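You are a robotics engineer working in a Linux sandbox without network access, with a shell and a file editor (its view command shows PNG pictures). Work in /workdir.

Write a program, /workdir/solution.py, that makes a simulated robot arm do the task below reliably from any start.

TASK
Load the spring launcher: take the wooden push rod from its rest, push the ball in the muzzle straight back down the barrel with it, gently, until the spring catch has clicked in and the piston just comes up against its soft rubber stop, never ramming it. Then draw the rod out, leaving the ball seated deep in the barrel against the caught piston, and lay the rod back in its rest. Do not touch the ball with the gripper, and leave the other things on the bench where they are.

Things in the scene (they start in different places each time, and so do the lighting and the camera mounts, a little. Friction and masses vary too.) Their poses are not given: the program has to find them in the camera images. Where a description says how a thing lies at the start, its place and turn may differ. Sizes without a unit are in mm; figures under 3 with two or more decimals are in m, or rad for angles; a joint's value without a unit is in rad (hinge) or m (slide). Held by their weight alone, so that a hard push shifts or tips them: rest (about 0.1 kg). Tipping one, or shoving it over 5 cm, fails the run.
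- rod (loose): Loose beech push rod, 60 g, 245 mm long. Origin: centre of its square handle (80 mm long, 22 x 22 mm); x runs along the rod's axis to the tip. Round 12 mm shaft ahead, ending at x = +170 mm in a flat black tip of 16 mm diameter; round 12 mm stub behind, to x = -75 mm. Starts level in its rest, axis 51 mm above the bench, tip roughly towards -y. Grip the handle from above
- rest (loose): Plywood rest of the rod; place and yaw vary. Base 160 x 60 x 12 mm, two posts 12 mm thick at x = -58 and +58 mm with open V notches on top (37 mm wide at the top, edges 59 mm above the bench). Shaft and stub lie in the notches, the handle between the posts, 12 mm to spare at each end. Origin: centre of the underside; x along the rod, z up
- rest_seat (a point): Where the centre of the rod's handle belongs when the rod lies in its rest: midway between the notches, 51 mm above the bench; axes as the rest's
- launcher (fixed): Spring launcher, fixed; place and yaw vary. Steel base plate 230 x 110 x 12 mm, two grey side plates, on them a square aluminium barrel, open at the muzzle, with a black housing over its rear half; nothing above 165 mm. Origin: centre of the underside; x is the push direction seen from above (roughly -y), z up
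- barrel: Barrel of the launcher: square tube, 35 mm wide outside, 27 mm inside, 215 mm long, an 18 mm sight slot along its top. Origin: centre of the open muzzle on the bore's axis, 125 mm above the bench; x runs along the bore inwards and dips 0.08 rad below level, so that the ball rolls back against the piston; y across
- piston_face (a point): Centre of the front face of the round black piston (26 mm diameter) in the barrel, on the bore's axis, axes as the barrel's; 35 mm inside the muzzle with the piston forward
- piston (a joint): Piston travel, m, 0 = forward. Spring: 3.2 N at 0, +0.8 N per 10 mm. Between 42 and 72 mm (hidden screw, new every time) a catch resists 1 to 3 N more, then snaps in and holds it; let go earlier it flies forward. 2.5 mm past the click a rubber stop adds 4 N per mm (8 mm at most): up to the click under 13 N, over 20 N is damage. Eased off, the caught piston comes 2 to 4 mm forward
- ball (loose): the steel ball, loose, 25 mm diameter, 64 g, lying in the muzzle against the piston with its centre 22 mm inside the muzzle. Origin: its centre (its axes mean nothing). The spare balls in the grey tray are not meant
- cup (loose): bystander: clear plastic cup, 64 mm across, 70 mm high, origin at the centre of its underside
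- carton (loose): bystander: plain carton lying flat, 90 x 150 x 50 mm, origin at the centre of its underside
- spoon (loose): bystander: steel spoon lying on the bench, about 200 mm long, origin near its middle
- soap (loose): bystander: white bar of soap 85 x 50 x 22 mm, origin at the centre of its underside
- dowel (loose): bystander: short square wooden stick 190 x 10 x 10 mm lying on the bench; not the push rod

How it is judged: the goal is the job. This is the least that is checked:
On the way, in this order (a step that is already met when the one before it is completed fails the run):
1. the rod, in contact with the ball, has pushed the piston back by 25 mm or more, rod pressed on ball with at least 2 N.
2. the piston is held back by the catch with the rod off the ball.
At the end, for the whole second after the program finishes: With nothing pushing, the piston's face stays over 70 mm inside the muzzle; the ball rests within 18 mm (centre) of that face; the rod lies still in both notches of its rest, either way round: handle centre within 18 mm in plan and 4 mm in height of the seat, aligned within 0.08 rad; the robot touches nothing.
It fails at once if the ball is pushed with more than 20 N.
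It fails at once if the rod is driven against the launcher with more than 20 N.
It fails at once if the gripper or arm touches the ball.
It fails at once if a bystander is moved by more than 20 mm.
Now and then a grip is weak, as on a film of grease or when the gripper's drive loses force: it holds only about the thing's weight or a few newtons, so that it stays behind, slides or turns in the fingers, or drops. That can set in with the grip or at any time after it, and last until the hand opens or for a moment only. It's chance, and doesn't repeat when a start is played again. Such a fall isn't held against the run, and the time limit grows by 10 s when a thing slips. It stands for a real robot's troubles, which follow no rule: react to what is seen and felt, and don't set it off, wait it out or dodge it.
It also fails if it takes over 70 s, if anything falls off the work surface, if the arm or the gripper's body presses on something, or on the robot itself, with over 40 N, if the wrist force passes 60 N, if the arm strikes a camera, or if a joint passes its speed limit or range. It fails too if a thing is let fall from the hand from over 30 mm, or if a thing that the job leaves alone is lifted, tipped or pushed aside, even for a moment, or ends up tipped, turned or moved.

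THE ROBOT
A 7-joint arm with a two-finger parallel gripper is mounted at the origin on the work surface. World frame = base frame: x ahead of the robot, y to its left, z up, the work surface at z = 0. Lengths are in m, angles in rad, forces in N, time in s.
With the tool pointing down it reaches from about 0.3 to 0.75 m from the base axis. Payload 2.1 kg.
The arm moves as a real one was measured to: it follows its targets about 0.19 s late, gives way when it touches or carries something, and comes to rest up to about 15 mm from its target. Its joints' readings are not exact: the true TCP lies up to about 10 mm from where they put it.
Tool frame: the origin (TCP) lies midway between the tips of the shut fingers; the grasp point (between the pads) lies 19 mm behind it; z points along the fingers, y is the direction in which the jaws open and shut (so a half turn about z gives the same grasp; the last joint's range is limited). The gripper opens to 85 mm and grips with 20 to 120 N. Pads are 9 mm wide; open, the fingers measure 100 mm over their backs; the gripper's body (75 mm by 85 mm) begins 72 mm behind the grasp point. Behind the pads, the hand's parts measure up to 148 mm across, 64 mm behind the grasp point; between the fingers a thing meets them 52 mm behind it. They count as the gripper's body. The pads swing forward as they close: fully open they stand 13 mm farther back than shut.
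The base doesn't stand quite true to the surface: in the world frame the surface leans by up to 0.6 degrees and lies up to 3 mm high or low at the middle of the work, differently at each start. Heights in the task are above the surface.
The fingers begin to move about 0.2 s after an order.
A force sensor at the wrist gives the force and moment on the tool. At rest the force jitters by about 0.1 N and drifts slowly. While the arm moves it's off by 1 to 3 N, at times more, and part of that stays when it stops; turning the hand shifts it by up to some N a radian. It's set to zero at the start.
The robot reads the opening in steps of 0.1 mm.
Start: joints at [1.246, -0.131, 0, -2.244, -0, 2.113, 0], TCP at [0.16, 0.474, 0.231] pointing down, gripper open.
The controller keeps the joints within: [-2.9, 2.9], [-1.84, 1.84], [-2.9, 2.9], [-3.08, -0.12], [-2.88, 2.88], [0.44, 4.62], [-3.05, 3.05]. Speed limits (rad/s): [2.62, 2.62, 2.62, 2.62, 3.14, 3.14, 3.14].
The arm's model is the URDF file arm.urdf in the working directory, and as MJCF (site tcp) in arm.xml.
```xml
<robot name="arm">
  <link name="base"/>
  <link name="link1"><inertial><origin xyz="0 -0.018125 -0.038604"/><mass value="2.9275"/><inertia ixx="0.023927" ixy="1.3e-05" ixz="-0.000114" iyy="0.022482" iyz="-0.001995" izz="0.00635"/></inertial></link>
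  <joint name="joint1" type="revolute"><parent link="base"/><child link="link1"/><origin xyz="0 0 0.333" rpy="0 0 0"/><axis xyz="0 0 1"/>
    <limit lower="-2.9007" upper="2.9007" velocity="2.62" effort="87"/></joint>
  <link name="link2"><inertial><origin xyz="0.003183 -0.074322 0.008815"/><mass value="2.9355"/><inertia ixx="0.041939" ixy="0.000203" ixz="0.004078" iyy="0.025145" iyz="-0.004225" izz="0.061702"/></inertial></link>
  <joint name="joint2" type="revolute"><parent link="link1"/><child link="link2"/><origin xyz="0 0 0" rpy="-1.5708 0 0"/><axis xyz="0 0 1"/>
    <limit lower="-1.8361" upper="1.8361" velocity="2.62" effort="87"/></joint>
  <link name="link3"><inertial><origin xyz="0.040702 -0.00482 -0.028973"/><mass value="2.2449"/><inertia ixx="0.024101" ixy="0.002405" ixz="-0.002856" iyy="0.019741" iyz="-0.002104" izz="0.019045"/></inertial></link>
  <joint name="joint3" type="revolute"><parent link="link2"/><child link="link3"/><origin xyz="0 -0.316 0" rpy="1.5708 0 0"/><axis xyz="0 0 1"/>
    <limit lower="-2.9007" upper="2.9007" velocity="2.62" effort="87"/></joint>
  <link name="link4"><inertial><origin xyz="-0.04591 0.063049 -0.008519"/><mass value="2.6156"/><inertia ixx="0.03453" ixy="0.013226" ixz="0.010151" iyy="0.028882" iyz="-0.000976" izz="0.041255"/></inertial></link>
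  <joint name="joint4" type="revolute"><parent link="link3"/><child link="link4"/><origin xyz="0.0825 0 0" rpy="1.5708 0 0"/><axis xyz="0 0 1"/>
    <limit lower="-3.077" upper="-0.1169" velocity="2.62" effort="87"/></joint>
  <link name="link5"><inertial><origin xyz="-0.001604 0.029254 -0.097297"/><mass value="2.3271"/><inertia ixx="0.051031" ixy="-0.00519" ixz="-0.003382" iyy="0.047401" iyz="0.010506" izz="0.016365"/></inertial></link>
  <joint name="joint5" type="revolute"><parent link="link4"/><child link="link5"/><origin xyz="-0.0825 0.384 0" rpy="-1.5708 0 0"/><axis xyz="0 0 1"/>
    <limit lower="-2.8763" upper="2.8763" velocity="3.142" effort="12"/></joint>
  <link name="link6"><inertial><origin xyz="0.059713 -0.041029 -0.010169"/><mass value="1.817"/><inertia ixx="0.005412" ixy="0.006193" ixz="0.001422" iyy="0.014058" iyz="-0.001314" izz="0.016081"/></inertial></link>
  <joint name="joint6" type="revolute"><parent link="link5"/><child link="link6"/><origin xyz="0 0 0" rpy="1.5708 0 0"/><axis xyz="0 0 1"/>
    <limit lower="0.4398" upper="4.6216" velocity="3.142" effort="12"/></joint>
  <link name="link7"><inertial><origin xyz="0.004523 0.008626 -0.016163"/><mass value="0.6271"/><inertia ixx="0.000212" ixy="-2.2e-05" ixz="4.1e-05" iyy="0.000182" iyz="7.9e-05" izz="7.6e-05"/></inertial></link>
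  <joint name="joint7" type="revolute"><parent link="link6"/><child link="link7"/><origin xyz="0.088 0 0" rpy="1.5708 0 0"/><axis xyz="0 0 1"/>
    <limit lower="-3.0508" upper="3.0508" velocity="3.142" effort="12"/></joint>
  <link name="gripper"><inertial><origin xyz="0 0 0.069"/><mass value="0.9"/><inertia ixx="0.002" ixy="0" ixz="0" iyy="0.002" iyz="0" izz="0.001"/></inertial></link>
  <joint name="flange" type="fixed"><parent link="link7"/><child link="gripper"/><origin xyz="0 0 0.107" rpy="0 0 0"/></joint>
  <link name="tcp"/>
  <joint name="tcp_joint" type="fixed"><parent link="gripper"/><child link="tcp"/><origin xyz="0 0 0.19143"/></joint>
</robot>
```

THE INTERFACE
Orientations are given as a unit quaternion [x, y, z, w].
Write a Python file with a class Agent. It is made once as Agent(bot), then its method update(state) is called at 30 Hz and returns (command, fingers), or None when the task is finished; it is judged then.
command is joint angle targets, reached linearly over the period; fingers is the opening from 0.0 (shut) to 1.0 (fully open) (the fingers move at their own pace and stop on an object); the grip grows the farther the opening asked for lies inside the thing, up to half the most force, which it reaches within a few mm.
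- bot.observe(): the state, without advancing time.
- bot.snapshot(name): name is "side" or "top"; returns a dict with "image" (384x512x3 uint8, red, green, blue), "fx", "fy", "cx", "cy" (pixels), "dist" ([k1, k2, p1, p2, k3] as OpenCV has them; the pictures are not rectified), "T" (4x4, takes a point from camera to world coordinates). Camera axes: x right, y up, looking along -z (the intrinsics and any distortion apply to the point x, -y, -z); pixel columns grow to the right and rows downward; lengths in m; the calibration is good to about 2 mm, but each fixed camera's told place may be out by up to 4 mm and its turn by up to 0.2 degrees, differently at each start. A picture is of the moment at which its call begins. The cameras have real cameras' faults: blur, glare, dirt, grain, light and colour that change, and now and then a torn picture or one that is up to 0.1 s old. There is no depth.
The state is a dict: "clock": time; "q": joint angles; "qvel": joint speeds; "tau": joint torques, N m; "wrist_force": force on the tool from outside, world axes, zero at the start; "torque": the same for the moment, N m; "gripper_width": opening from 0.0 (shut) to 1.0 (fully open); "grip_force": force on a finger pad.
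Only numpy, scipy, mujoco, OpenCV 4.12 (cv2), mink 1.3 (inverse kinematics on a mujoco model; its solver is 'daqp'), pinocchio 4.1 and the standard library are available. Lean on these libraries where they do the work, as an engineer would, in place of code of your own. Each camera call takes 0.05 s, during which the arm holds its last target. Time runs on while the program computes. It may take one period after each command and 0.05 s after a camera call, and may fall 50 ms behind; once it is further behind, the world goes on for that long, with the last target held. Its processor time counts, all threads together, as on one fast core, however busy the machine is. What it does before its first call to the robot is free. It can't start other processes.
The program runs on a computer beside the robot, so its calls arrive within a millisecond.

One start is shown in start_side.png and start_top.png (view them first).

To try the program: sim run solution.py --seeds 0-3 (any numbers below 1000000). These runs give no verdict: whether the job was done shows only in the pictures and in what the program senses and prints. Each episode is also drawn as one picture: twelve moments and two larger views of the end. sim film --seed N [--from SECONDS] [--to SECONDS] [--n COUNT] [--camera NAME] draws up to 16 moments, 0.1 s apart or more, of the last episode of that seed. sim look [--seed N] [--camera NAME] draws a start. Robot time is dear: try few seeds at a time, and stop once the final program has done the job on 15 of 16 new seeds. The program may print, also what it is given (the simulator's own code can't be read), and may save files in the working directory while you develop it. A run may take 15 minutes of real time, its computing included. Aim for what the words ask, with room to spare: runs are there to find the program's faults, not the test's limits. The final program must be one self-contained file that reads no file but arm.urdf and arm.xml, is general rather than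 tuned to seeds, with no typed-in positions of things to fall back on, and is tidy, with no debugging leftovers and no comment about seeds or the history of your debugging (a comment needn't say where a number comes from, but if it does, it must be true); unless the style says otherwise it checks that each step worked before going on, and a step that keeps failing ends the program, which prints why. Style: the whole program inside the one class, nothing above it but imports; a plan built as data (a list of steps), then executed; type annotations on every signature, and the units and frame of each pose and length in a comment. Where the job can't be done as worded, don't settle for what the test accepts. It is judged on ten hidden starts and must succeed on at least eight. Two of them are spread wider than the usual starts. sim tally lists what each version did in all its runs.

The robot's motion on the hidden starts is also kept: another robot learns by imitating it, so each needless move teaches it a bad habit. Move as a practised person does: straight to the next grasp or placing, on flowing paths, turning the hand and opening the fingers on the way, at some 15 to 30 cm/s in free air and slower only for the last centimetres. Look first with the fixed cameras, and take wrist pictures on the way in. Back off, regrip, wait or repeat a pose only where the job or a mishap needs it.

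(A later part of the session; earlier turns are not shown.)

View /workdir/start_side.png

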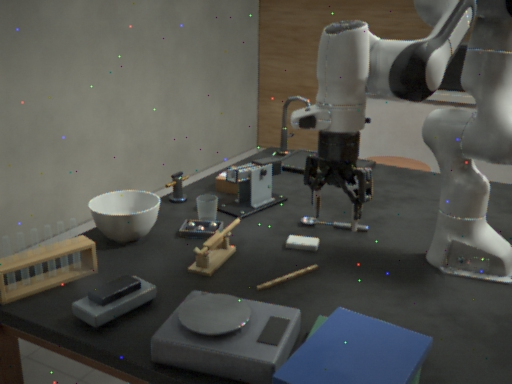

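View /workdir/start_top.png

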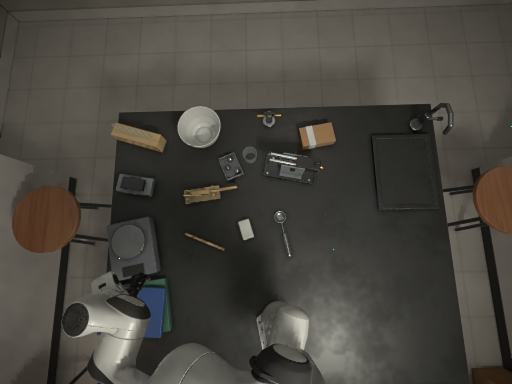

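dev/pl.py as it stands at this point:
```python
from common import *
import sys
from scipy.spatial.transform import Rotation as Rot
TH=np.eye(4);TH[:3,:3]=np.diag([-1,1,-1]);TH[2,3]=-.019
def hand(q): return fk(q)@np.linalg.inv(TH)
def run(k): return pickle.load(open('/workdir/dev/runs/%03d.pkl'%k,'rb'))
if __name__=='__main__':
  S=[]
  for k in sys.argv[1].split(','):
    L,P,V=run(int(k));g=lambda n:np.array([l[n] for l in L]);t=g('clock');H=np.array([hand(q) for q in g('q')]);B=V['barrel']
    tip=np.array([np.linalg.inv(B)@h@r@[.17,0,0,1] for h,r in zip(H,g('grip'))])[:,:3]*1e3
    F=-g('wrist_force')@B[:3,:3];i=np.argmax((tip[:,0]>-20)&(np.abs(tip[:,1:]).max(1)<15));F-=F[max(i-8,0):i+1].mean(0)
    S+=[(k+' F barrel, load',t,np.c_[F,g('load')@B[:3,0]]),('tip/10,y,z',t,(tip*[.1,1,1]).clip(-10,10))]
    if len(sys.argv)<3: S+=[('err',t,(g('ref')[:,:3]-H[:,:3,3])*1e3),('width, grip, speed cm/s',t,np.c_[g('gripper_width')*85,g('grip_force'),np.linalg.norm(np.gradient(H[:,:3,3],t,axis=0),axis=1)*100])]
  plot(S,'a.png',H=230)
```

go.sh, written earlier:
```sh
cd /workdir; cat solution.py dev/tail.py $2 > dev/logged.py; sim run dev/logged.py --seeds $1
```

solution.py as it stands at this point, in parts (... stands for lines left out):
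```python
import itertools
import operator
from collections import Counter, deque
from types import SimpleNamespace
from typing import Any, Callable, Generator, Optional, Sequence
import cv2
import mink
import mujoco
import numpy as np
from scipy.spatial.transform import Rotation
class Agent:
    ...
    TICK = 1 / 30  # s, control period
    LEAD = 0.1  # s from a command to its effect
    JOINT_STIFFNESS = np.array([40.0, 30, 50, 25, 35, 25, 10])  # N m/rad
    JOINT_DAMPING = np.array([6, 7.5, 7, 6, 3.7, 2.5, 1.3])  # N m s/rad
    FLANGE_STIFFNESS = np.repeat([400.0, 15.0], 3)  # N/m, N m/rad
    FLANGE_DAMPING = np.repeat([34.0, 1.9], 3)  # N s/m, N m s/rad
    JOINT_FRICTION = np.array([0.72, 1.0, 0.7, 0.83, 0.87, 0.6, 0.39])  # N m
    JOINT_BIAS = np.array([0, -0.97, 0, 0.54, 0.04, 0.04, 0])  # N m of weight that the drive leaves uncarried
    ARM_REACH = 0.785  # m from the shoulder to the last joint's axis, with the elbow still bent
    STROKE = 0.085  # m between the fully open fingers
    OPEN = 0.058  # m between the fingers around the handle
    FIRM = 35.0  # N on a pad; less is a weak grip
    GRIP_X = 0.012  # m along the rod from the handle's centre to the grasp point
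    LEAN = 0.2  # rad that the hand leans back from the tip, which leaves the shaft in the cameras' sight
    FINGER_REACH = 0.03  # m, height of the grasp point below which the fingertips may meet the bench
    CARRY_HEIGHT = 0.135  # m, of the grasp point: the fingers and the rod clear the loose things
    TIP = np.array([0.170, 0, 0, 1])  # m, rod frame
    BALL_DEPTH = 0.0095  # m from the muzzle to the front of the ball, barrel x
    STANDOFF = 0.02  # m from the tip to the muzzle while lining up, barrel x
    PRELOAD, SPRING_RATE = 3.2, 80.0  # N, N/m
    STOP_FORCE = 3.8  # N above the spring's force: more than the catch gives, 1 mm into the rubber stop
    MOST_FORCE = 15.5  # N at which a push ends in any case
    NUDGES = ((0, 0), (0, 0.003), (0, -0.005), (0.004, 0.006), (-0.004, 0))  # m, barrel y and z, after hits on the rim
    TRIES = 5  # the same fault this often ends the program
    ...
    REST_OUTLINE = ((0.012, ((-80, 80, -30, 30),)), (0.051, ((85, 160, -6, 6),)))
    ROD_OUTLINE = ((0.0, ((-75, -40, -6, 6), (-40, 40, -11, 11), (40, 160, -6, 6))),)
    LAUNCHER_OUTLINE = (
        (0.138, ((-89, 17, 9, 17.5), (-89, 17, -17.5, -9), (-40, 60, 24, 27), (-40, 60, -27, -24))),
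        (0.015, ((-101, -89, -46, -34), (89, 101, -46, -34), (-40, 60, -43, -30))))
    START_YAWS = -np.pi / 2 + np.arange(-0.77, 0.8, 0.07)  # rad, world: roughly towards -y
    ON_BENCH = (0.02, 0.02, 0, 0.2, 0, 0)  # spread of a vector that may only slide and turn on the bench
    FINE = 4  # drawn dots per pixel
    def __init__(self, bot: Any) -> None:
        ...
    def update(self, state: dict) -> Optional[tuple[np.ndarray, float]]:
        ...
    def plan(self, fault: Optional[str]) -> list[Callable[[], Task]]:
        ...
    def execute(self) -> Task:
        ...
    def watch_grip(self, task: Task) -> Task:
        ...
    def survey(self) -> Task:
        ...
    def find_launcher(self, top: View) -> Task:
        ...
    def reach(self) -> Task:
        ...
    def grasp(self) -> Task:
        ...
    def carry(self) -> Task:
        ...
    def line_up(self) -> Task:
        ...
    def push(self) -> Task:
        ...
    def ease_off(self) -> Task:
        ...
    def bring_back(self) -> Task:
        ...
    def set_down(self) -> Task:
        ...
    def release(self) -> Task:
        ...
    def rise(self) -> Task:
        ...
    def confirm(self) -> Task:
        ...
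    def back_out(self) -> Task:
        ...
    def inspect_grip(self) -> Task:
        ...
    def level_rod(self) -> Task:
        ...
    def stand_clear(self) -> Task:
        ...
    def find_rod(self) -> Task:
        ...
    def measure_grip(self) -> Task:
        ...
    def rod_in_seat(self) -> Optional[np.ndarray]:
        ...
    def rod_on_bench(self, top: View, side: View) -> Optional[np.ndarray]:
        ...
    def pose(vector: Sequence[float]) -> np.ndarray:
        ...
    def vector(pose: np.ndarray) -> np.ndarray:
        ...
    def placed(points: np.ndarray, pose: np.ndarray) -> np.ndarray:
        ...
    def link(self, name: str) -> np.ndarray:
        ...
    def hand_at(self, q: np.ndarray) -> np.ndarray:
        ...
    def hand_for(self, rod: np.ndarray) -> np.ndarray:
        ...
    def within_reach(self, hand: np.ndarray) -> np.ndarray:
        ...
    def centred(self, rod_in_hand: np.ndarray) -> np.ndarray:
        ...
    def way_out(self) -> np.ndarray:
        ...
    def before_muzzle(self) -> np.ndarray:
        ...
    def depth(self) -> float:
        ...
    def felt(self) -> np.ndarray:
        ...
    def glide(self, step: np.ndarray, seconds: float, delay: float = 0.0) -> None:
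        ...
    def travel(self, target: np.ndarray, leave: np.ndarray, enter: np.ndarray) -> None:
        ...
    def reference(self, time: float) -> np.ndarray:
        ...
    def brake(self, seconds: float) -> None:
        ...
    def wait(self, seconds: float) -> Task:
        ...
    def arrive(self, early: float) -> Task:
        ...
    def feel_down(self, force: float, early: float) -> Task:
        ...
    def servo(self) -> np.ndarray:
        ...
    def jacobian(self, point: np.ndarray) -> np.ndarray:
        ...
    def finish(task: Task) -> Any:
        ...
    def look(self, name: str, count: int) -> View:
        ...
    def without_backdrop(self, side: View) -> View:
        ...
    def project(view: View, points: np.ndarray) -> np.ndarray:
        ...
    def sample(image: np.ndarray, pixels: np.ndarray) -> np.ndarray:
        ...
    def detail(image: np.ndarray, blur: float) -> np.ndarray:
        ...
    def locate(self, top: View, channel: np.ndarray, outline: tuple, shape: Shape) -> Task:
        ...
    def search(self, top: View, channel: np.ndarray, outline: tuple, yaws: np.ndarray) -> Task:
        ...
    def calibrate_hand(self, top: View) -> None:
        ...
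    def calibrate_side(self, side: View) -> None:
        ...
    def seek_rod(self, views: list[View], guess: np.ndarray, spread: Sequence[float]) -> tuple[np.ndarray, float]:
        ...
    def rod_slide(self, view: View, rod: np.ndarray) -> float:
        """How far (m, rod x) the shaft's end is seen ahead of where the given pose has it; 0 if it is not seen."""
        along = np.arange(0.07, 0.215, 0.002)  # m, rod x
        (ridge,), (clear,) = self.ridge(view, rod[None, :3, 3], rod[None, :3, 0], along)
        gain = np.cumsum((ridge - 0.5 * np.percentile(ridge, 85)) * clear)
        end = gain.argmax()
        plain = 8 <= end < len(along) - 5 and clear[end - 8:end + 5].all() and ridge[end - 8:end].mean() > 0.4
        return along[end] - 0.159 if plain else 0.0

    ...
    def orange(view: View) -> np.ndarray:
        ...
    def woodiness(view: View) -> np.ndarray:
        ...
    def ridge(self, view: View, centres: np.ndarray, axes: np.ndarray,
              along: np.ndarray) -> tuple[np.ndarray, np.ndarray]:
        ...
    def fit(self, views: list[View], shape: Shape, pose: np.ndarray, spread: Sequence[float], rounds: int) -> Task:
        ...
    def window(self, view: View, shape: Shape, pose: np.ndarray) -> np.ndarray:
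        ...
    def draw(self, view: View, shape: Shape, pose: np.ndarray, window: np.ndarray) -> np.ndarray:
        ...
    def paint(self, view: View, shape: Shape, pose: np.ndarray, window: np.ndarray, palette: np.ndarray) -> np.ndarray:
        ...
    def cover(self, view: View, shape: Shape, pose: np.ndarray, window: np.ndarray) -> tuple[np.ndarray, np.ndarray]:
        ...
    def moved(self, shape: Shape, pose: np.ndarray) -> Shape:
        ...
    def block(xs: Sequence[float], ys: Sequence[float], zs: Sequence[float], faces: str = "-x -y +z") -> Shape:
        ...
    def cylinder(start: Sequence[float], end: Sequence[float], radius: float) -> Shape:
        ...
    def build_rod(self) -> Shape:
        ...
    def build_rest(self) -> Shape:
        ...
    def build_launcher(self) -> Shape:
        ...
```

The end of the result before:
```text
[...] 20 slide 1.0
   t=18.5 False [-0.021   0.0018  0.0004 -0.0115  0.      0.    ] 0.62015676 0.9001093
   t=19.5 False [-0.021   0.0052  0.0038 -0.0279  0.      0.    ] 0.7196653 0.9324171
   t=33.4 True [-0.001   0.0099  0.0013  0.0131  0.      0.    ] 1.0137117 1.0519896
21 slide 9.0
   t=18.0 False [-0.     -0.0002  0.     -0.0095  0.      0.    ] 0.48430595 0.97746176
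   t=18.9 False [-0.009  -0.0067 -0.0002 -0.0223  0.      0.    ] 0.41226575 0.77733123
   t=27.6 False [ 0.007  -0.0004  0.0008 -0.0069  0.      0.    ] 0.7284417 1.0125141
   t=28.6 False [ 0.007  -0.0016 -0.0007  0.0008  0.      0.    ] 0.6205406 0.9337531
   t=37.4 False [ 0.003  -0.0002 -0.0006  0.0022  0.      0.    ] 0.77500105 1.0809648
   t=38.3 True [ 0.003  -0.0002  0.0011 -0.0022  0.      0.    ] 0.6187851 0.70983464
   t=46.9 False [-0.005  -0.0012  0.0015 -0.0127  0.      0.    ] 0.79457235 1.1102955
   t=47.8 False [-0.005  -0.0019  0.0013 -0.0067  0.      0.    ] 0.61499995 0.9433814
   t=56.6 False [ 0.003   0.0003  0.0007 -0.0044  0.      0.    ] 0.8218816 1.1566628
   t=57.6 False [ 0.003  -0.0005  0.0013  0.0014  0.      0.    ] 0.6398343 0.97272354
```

```bash
cd /workdir; cat > dev/e9.py <<'E'
exec(open('dev/e1.py').read())
rep("return along[end] - 0.159 if plain else 0.0","return along[end] - 0.1635 if plain else 0.0  # the wood ends at 0.160 m and blur lengthens it")
save()
E
python dev/e9.py; cat >> dev/tail.py <<'E'
_u = Agent.update
def _upd(s, st):
    r = _u(s, st)
    weak = getattr(s, 'holding', False) and st['grip_force'] < 45
    if weak != getattr(s, '_weak', False): print('GRIP', 'weak' if weak else 'ends', round(st['clock'], 2), round(st['grip_force'], 1)); s._weak = weak
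    return r
Agent.update = _upd
E
bash dev/go.sh 18-29 | grep -v -e locate -e drawn -e seek -e printed -e '  side'
```

```text
seed 18: ran (18.04 s, 0.11 s of it while the program computed)
  peaks (forces smoothed over 0.04 s; joint_speed as a share of its limit): {'wrist_N': 12.84, 'joint_speed': 0.31}
    cap [-0.004 -0.001  0.   ] 0.47330528
    scores 1.9921584 2.0079477 False
    grip [-1.050e-02 -7.000e-04  2.900e-03  5.000e-04  1.993e-01  1.000e-04]
    touch 0.012654958483359652
    stop 0.06427060862488279 12.666332374675617 0.24967601513428583
    eased 0.4483851277048704
    down True -0.00015842387381807127
    seat [-0.0005  0.0021 -0.0002 -0.0089  0.      0.    ] 0.67282796 0.67753685
    16.7 s: the launcher is loaded and the rod is back in its rest.
    log 24
seed 19: ran (18.12 s, 0.12 s of it while the program computed)
  peaks (forces smoothed over 0.04 s; joint_speed as a share of its limit): {'wrist_N': 13.03, 'joint_speed': 0.38}
    cap [-0.004  0.003  0.   ] 0.42611796
    GRIP weak 4.06 13.6
    GRIP ends 4.12 61.8
    scores 1.5307171 1.7807335 True
    grip [-8.600e-03  3.500e-03  4.200e-03  9.000e-04  2.406e-01  2.000e-04]
    touch 0.012008950392696977
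    stop 0.061712839656617266 12.492154832265433 0.21546088061060753
    eased -0.9047125260133037
    down True 0.003027769808676181
    seat [-0.0025  0.0017  0.0033 -0.0301  0.      0.    ] 1.0283384 1.0585624
    16.8 s: the launcher is loaded and the rod is back in its rest.
    log 25
seed 20: ran (17.38 s, 0.12 s of it while the program computed)
  peaks (forces smoothed over 0.04 s; joint_speed as a share of its limit): {'wrist_N': 12.65, 'joint_speed': 0.27}
    cap [-0.005 -0.002  0.   ] 0.5050303
    scores 1.4864622 1.5266025 False
    grip [-9.400e-03  1.000e-03  2.600e-03 -5.000e-04  1.992e-01 -1.000e-04]
    touch 0.011070402910790145
    stop 0.054208029391996426 12.014505703315473 0.3997436035278996
    eased -1.0149800776478646
    down True -1.5358168797462157e-05
    seat [-0.0045 -0.0007  0.0008 -0.0129  0.      0.    ] 1.041421 1.0526707
    16.1 s: the launcher is loaded and the rod is back in its rest.
    log 23
seed 21: ran (17.27 s, 0.11 s of it while the program computed)
  peaks (forces smoothed over 0.04 s; joint_speed as a share of its limit): {'wrist_N': 11.88, 'joint_speed': 0.29}
    cap [-0.002  0.005  0.   ] 0.4928855
    scores 1.7963328 1.8162204 False
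    grip [-1.380e-02  3.600e-03  3.400e-03  4.000e-04  1.993e-01  1.000e-04]
    touch 0.009885671026190673
    stop 0.04987731254487679 11.285899814892396 0.2381782749479302
    eased -0.24998848414892935
    down True 0.00016306058103016802
    seat [-0.0025  0.0038  0.0008 -0.0061  0.      0.    ] 1.0868795 1.1167612
    16.0 s: the launcher is loaded and the rod is back in its rest.
    log 22
seed 22: ran (18.34 s, 0.11 s of it while the program computed)
  peaks (forces smoothed over 0.04 s; joint_speed as a share of its limit): {'wrist_N': 13.78, 'joint_speed': 0.37}
    cap [-0.005 -0.001  0.   ] 0.5042858
    scores 1.8647885 1.9227434 False
    grip [-0.0097  0.0021  0.0028 -0.0013  0.2    -0.0003]
    touch 0.010612932950481851
    stop 0.07194965636342966 13.146466464364986 0.2454947186965386
    eased -0.2935448886006742
    down True 0.00011102516809845253
    seat [-0.0025  0.0018 -0.0004 -0.025   0.      0.    ] 0.9547348 0.990096
    17.0 s: the launcher is loaded and the rod is back in its rest.
    log 27
seed 23: ran (16.57 s, 0.17 s of it while the program computed)
  peaks (forces smoothed over 0.04 s; joint_speed as a share of its limit): {'wrist_N': 12.33, 'joint_speed': 0.24}
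    cap [-0.004 -0.002  0.   ] 0.57071084
    GRIP weak 5.28 30.4
    GRIP ends 5.58 62.1
    scores 1.0988095 1.939214 True
    grip [-4.300e-03  1.100e-03 -3.000e-04 -4.000e-04  2.953e-01 -1.000e-04]
    touch 0.009189382373762961
    stop 0.053372901347031404 11.351050829341114 -0.2841337971432687
    eased -0.9821771673183095
    down True 0.00038593884953129487
    seat [-0.0085  0.0002 -0.0013 -0.0047  0.      0.    ] 0.7718121 0.7902715
    15.3 s: the launcher is loaded and the rod is back in its rest.
    log 26
seed 24: ran (16.62 s, 0.25 s of it while the program computed)
  peaks (forces smoothed over 0.04 s; joint_speed as a share of its limit): {'wrist_N': 11.65, 'joint_speed': 0.31}
    cap [-0.008  0.004  0.   ] 0.5855602
    scores 1.6289003 1.7350909 False
    grip [-1.680e-02  1.500e-03  4.100e-03 -1.000e-04  2.001e-01 -0.000e+00]
    touch 0.00899619156956763
    stop 0.04928963187712604 11.082254612050853 -0.213816227691078
    eased -0.24782374066923088
    down True -0.00019910913605765412
    seat [ 0.0055  0.0022  0.0015 -0.012   0.      0.    ] 1.1230865 1.1746109
    15.3 s: the launcher is loaded and the rod is back in its rest.
    log 28
seed 25: ran (17.19 s, 0.12 s of it while the program computed)
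  peaks (forces smoothed over 0.04 s; joint_speed as a share of its limit): {'wrist_N': 12.6, 'joint_speed': 0.22}
    cap [-0.01  -0.001  0.   ] 0.50600755
    scores 1.9895728 1.999141 False
    grip [-1.11e-02  3.40e-03  3.20e-03  3.00e-04  1.99e-01  1.00e-04]
    touch 0.01231736424481883
    stop 0.053492307229056194 11.608947816620812 0.1247403864695169
    eased -0.4531031344342938
    down True -4.614768139004494e-05
    seat [-0.0045  0.0033  0.0018 -0.0207  0.      0.    ] 1.1364594 1.1554008
    15.9 s: the launcher is loaded and the rod is back in its rest.
    log 29
seed 26: ran (17.18 s, 0.08 s of it while the program computed)
  peaks (forces smoothed over 0.04 s; joint_speed as a share of its limit): {'wrist_N': 12.32, 'joint_speed': 0.27}
    cap [-0.008 -0.001  0.   ] 0.51981324
    scores 1.509403 1.5356464 False
    grip [-0.0131 -0.0009  0.0034  0.      0.1987  0.    ]
    touch 0.01180543043045107
    stop 0.052103056705511575 11.465060786510476 0.24226105652579943
    eased -0.17014951638280787
    down True 7.998734552215614e-05
    seat [-0.0025 -0.0044 -0.0007  0.0038  0.      0.    ] 0.8329588 0.90710074
    15.9 s: the launcher is loaded and the rod is back in its rest.
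    log 30
seed 27: ran (16.8 s, 0.13 s of it while the program computed)
  peaks (forces smoothed over 0.04 s; joint_speed as a share of its limit): {'wrist_N': 12.33, 'joint_speed': 0.21}
    cap [-0.002 -0.003  0.   ] 0.55440265
    GRIP weak 3.71 30.4
    GRIP ends 3.81 61.9
    scores 1.1519848 1.5390666 True
    grip [-0.0153  0.0033  0.0027 -0.0006  0.2473  0.0003]
    touch 0.00927131757172997
    stop 0.052980338064517726 11.523282373484125 -0.09291771679593364
    eased -0.9892713998641498
    down True -0.00025172749739647143
    seat [ 0.0035  0.0016  0.0008 -0.0165  0.      0.    ] 0.9236332 0.9496012
    15.5 s: the launcher is loaded and the rod is back in its rest.
    log 31
seed 28: stopped at 5.48 s: the force at the wrist passed 60 N (5.48 s, 0.28 s of it while the program computed)
  peaks (forces smoothed over 0.04 s; joint_speed as a share of its limit): {'wrist_N': 69.0, 'joint_speed': 0.48}
    cap [-0.008  0.003  0.   ] 0.5447369
seed 29: ran (17.83 s, 0.2 s of it while the program computed)
  peaks (forces smoothed over 0.04 s; joint_speed as a share of its limit): {'wrist_N': 12.02, 'joint_speed': 0.58}
    cap [-0.005  0.     0.   ] 0.5115392
    scores 1.1718714 1.7743709 False
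    grip [-0.018   0.0027 -0.0072  0.0038  0.1873 -0.0006]
    touch 0.009186865706399316
    stop 0.05301229966358888 11.537656882019329 0.11628731164988348
    eased -0.548689391356115
    down False -0.004813072057910053
    seat [ 0.0035  0.0023  0.0016 -0.0245  0.      0.    ] 1.015578 1.0839123
    16.5 s: the launcher is loaded and the rod is back in its rest.
    log 32
12 run
```

```bash
cd /workdir; sim film --seed 28 --from 3 --to 5.5 --n 12 --camera side; ls -t pics | head -4; cd dev; python pl.py 32,26; python - <<'E'
from pl import *
np.set_printoptions(precision=3,suppress=True)
L,P,V=run(32);print(V['rest'][:3,3],V['barrel'][:3,[0,3]].T)
for l in L[::8]: print(round(l['clock'],1),l['ref'],l['q'])
E
```

View /workdir/dev/a.png

```text
picture: /workdir/pics/part_2_28.png
part_2_28.png
film_51_29.png
film_51_28.png
film_51_27.png
[0.467 0.248 0.   ] [[-0.172 -0.982 -0.08 ]
 [ 0.699  0.055  0.125]]
0.0 [ 0.159  0.474  0.25  -1.896 -0.001 -0.   ] [ 1.246 -0.131 -0.    -2.244  0.     2.113 -0.   ]
0.7 [ 0.16   0.473  0.25  -1.895 -0.001 -0.   ] [ 1.245 -0.131 -0.    -2.244  0.     2.113 -0.   ]
0.9 [ 0.173  0.463  0.245 -1.881 -0.01  -0.   ] [ 1.212 -0.134 -0.    -2.259 -0.     2.113 -0.045]
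1.2 [ 0.211  0.435  0.232 -1.841 -0.034 -0.   ] [ 1.122 -0.138 -0.    -2.292 -0.006  2.121 -0.173]
1.4 [ 0.27   0.39   0.211 -1.777 -0.072 -0.   ] [ 0.978 -0.118 -0.    -2.319 -0.031  2.136 -0.367]
1.7 [ 0.339  0.338  0.186 -1.703 -0.117 -0.   ] [ 0.815 -0.05  -0.    -2.309 -0.081  2.163 -0.574]
2.0 [ 0.402  0.29   0.164 -1.635 -0.158 -0.   ] [ 0.676  0.044 -0.    -2.259 -0.142  2.191 -0.74 ]
2.2 [ 0.446  0.257  0.14  -1.589 -0.186 -0.   ] [ 0.586  0.135 -0.    -2.21  -0.194  2.229 -0.839]
2.5 [ 0.465  0.243  0.111 -1.568 -0.199 -0.   ] [ 0.547  0.21   0.    -2.195 -0.226  2.289 -0.867]
2.8 [ 0.467  0.241  0.081 -1.566 -0.2   -0.   ] [ 0.539  0.271 -0.    -2.198 -0.242  2.352 -0.859]
3.1 [ 0.463  0.241  0.056 -1.566 -0.2   -0.   ] [ 0.536  0.322  0.    -2.201 -0.257  2.404 -0.841]
3.4 [ 0.467  0.241  0.051 -1.566 -0.2   -0.   ] [ 0.531  0.34   0.    -2.192 -0.259  2.412 -0.84 ]
3.7 [ 0.467  0.241  0.051 -1.566 -0.2   -0.   ] [ 0.531  0.34  -0.    -2.191 -0.259  2.412 -0.84 ]
4.0 [ 0.467  0.241  0.065 -1.566 -0.2   -0.   ] [ 0.532  0.317 -0.    -2.19  -0.259  2.391 -0.843]
4.3 [ 0.472  0.242  0.105 -1.57  -0.198 -0.   ] [ 0.533  0.25  -0.    -2.161 -0.233  2.297 -0.873]
4.5 [ 0.507  0.243  0.133 -1.593 -0.187 -0.   ] [ 0.506  0.273 -0.    -2.035 -0.203  2.204 -0.914]
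4.8 [ 0.576  0.247  0.137 -1.639 -0.164 -0.   ] [ 0.452  0.432 -0.    -1.779 -0.169  2.125 -0.956]
5.1 [ 0.654  0.25   0.139 -1.691 -0.138 -0.   ] [ 0.404  0.655  0.    -1.438 -0.131  1.988 -0.989]
5.3 [ 0.712  0.252  0.14  -1.73  -0.119 -0.   ] [ 0.373  0.88  -0.    -1.125 -0.104  1.838 -1.012]
5.6 [ 0.731  0.244  0.14  -1.744 -0.112 -0.   ] [ 0.353  0.99   0.    -0.837 -0.102  1.779 -1.018]
5.9 [ 0.73   0.234  0.139 -1.744 -0.112  0.   ] [ 0.34   0.958  0.    -0.873 -0.102  1.777 -1.03 ]
6.4 [ 0.73   0.229  0.139 -1.744 -0.112  0.   ] [ 0.336  0.948 -0.    -0.915 -0.102  1.808 -1.033]
6.7 [ 0.728  0.227  0.141 -1.745 -0.111  0.   ] [ 0.333  0.937  0.    -0.924 -0.102  1.805 -1.036]
6.9 [ 0.725  0.216  0.147 -1.748 -0.108  0.001] [ 0.319  0.889  0.    -0.996 -0.1    1.832 -1.046]
7.2 [ 0.723  0.207  0.148 -1.748 -0.107  0.001] [ 0.309  0.858  0.    -1.046 -0.1    1.852 -1.054]
7.5 [ 0.721  0.199  0.147 -1.748 -0.107  0.001] [ 0.299  0.839  0.    -1.083 -0.1    1.872 -1.062]
7.7 [ 0.72   0.193  0.147 -1.748 -0.107  0.001] [ 0.295  0.826  0.    -1.106 -0.1    1.886 -1.066]
8.0 [ 0.72   0.189  0.146 -1.748 -0.107  0.001] [ 0.286  0.817  0.    -1.123 -0.1    1.89  -1.071]
8.3 [ 0.719  0.184  0.146 -1.748 -0.107  0.001] [ 0.281  0.807  0.    -1.142 -0.1    1.9   -1.077]
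8.5 [ 0.718  0.179  0.145 -1.748 -0.107  0.001] [ 0.275  0.795  0.    -1.163 -0.1    1.911 -1.082]
8.8 [ 0.717  0.174  0.145 -1.748 -0.107  0.001] [ 0.268  0.785  0.    -1.181 -0.1    1.919 -1.088]
9.1 [ 0.716  0.168  0.145 -1.748 -0.107  0.001] [ 0.262  0.775  0.    -1.201 -0.101  1.929 -1.093]
9.3 [ 0.715  0.163  0.144 -1.748 -0.107  0.001] [ 0.259  0.765  0.    -1.217 -0.102  1.941 -1.097]
9.6 [ 0.715  0.16   0.144 -1.748 -0.107  0.001] [ 0.253  0.76   0.    -1.227 -0.102  1.942 -1.101]
9.9 [ 0.714  0.157  0.144 -1.748 -0.107  0.001] [ 0.248  0.754  0.    -1.239 -0.104  1.947 -1.104]
10.1 [ 0.713  0.152  0.143 -1.748 -0.107  0.001] [ 0.241  0.745  0.    -1.256 -0.105  1.955 -1.111]
10.4 [ 0.712  0.146  0.143 -1.748 -0.107  0.001] [ 0.232  0.736  0.    -1.273 -0.106  1.963 -1.117]
10.7 [ 0.711  0.141  0.142 -1.748 -0.107  0.001] [ 0.231  0.728  0.    -1.287 -0.106  1.974 -1.12 ]
10.9 [ 0.711  0.139  0.142 -1.748 -0.107  0.001] [ 0.231  0.724  0.001 -1.292 -0.106  1.977 -1.122]
11.2 [ 0.712  0.146  0.143 -1.748 -0.107  0.001] [ 0.234  0.726  0.002 -1.287 -0.106  1.973 -1.12 ]
11.5 [ 0.714  0.156  0.144 -1.748 -0.107  0.001] [ 0.24   0.74   0.001 -1.26  -0.106  1.949 -1.112]
11.7 [ 0.716  0.166  0.144 -1.748 -0.107  0.001] [ 0.257  0.763  0.001 -1.22  -0.106  1.934 -1.097]
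12.0 [ 0.719  0.182  0.146 -1.748 -0.107  0.001] [ 0.281  0.795  0.001 -1.16  -0.106  1.906 -1.077]
12.3 [ 0.725  0.219  0.149 -1.748 -0.107  0.001] [ 0.32   0.88   0.001 -1.002 -0.103  1.83  -1.044]
12.5 [ 0.725  0.246  0.151 -1.745 -0.109  0.001] [ 0.358  0.944  0.001 -0.883 -0.099  1.769 -1.017]
12.8 [ 0.689  0.247  0.151 -1.72  -0.12   0.001] [ 0.376  0.778  0.001 -1.11  -0.109  1.909 -1.006]
13.1 [ 0.62   0.242  0.151 -1.672 -0.141  0.001] [ 0.411  0.509  0.001 -1.382 -0.133  2.031 -0.995]
13.3 [ 0.543  0.237  0.15  -1.619 -0.164  0.   ] [ 0.46   0.329  0.001 -1.728 -0.165  2.135 -0.971]
13.6 [ 0.487  0.233  0.137 -1.58  -0.181  0.   ] [ 0.502  0.241  0.001 -2.11  -0.195  2.221 -0.936]
13.9 [ 0.467  0.232  0.111 -1.567 -0.187  0.   ] [ 0.517  0.21   0.001 -2.2   -0.216  2.306 -0.908]
14.1 [ 0.467  0.232  0.084 -1.566 -0.187  0.   ] [ 0.517  0.242  0.    -2.214 -0.23   2.354 -0.89 ]
14.4 [ 0.467  0.232  0.067 -1.566 -0.187  0.   ] [ 0.513  0.298  0.    -2.219 -0.242  2.406 -0.876]
14.7 [ 0.467  0.232  0.062 -1.566 -0.187  0.   ] [ 0.513  0.302  0.    -2.215 -0.243  2.41  -0.874]
14.9 [ 0.467  0.232  0.058 -1.566 -0.187  0.   ] [ 0.513  0.307  0.    -2.215 -0.247  2.415 -0.87 ]
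15.2 [ 0.467  0.232  0.057 -1.566 -0.187  0.   ] [ 0.513  0.313  0.    -2.215 -0.247  2.42  -0.87 ]
15.5 [ 0.467  0.232  0.056 -1.566 -0.187  0.   ] [ 0.513  0.313  0.    -2.215 -0.247  2.42  -0.869]
15.7 [ 0.467  0.232  0.063 -1.566 -0.187  0.   ] [ 0.513  0.302  0.    -2.215 -0.247  2.414 -0.869]
16.0 [ 0.467  0.232  0.102 -1.566 -0.187  0.   ] [ 0.514  0.225  0.    -2.21  -0.233  2.331 -0.888]
16.3 [ 0.467  0.232  0.133 -1.566 -0.187  0.   ] [ 0.52   0.165  0.    -2.193 -0.214  2.256 -0.909]
```

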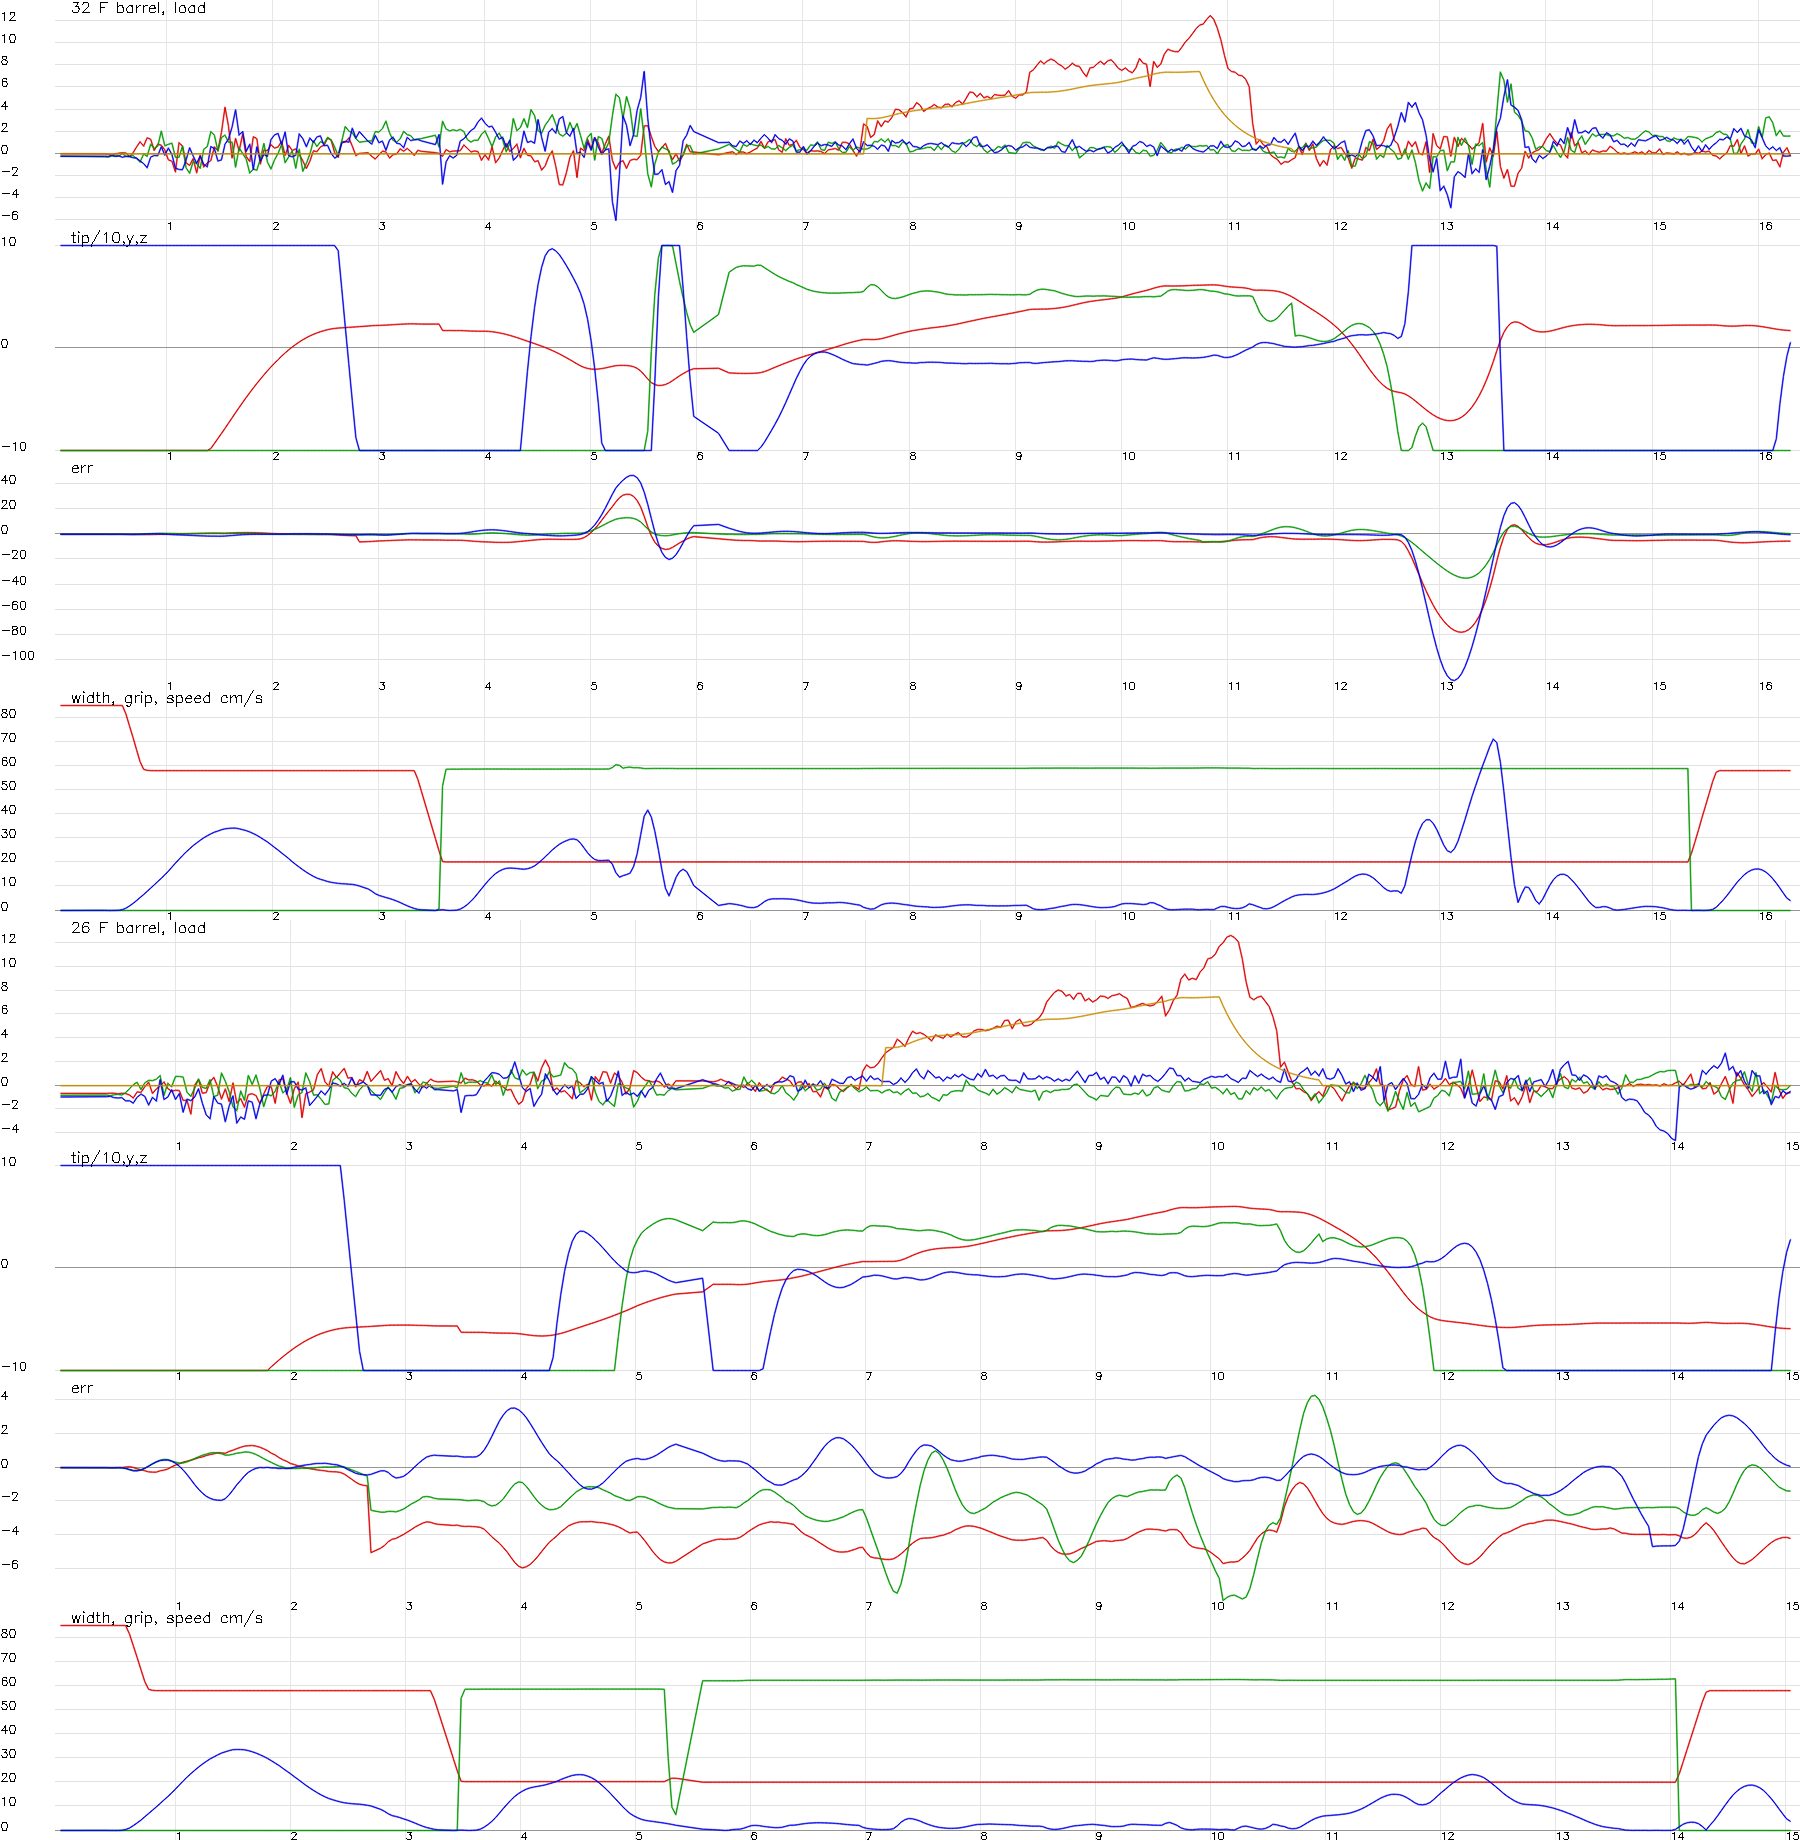

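View /workdir/pics/film_51_28.png

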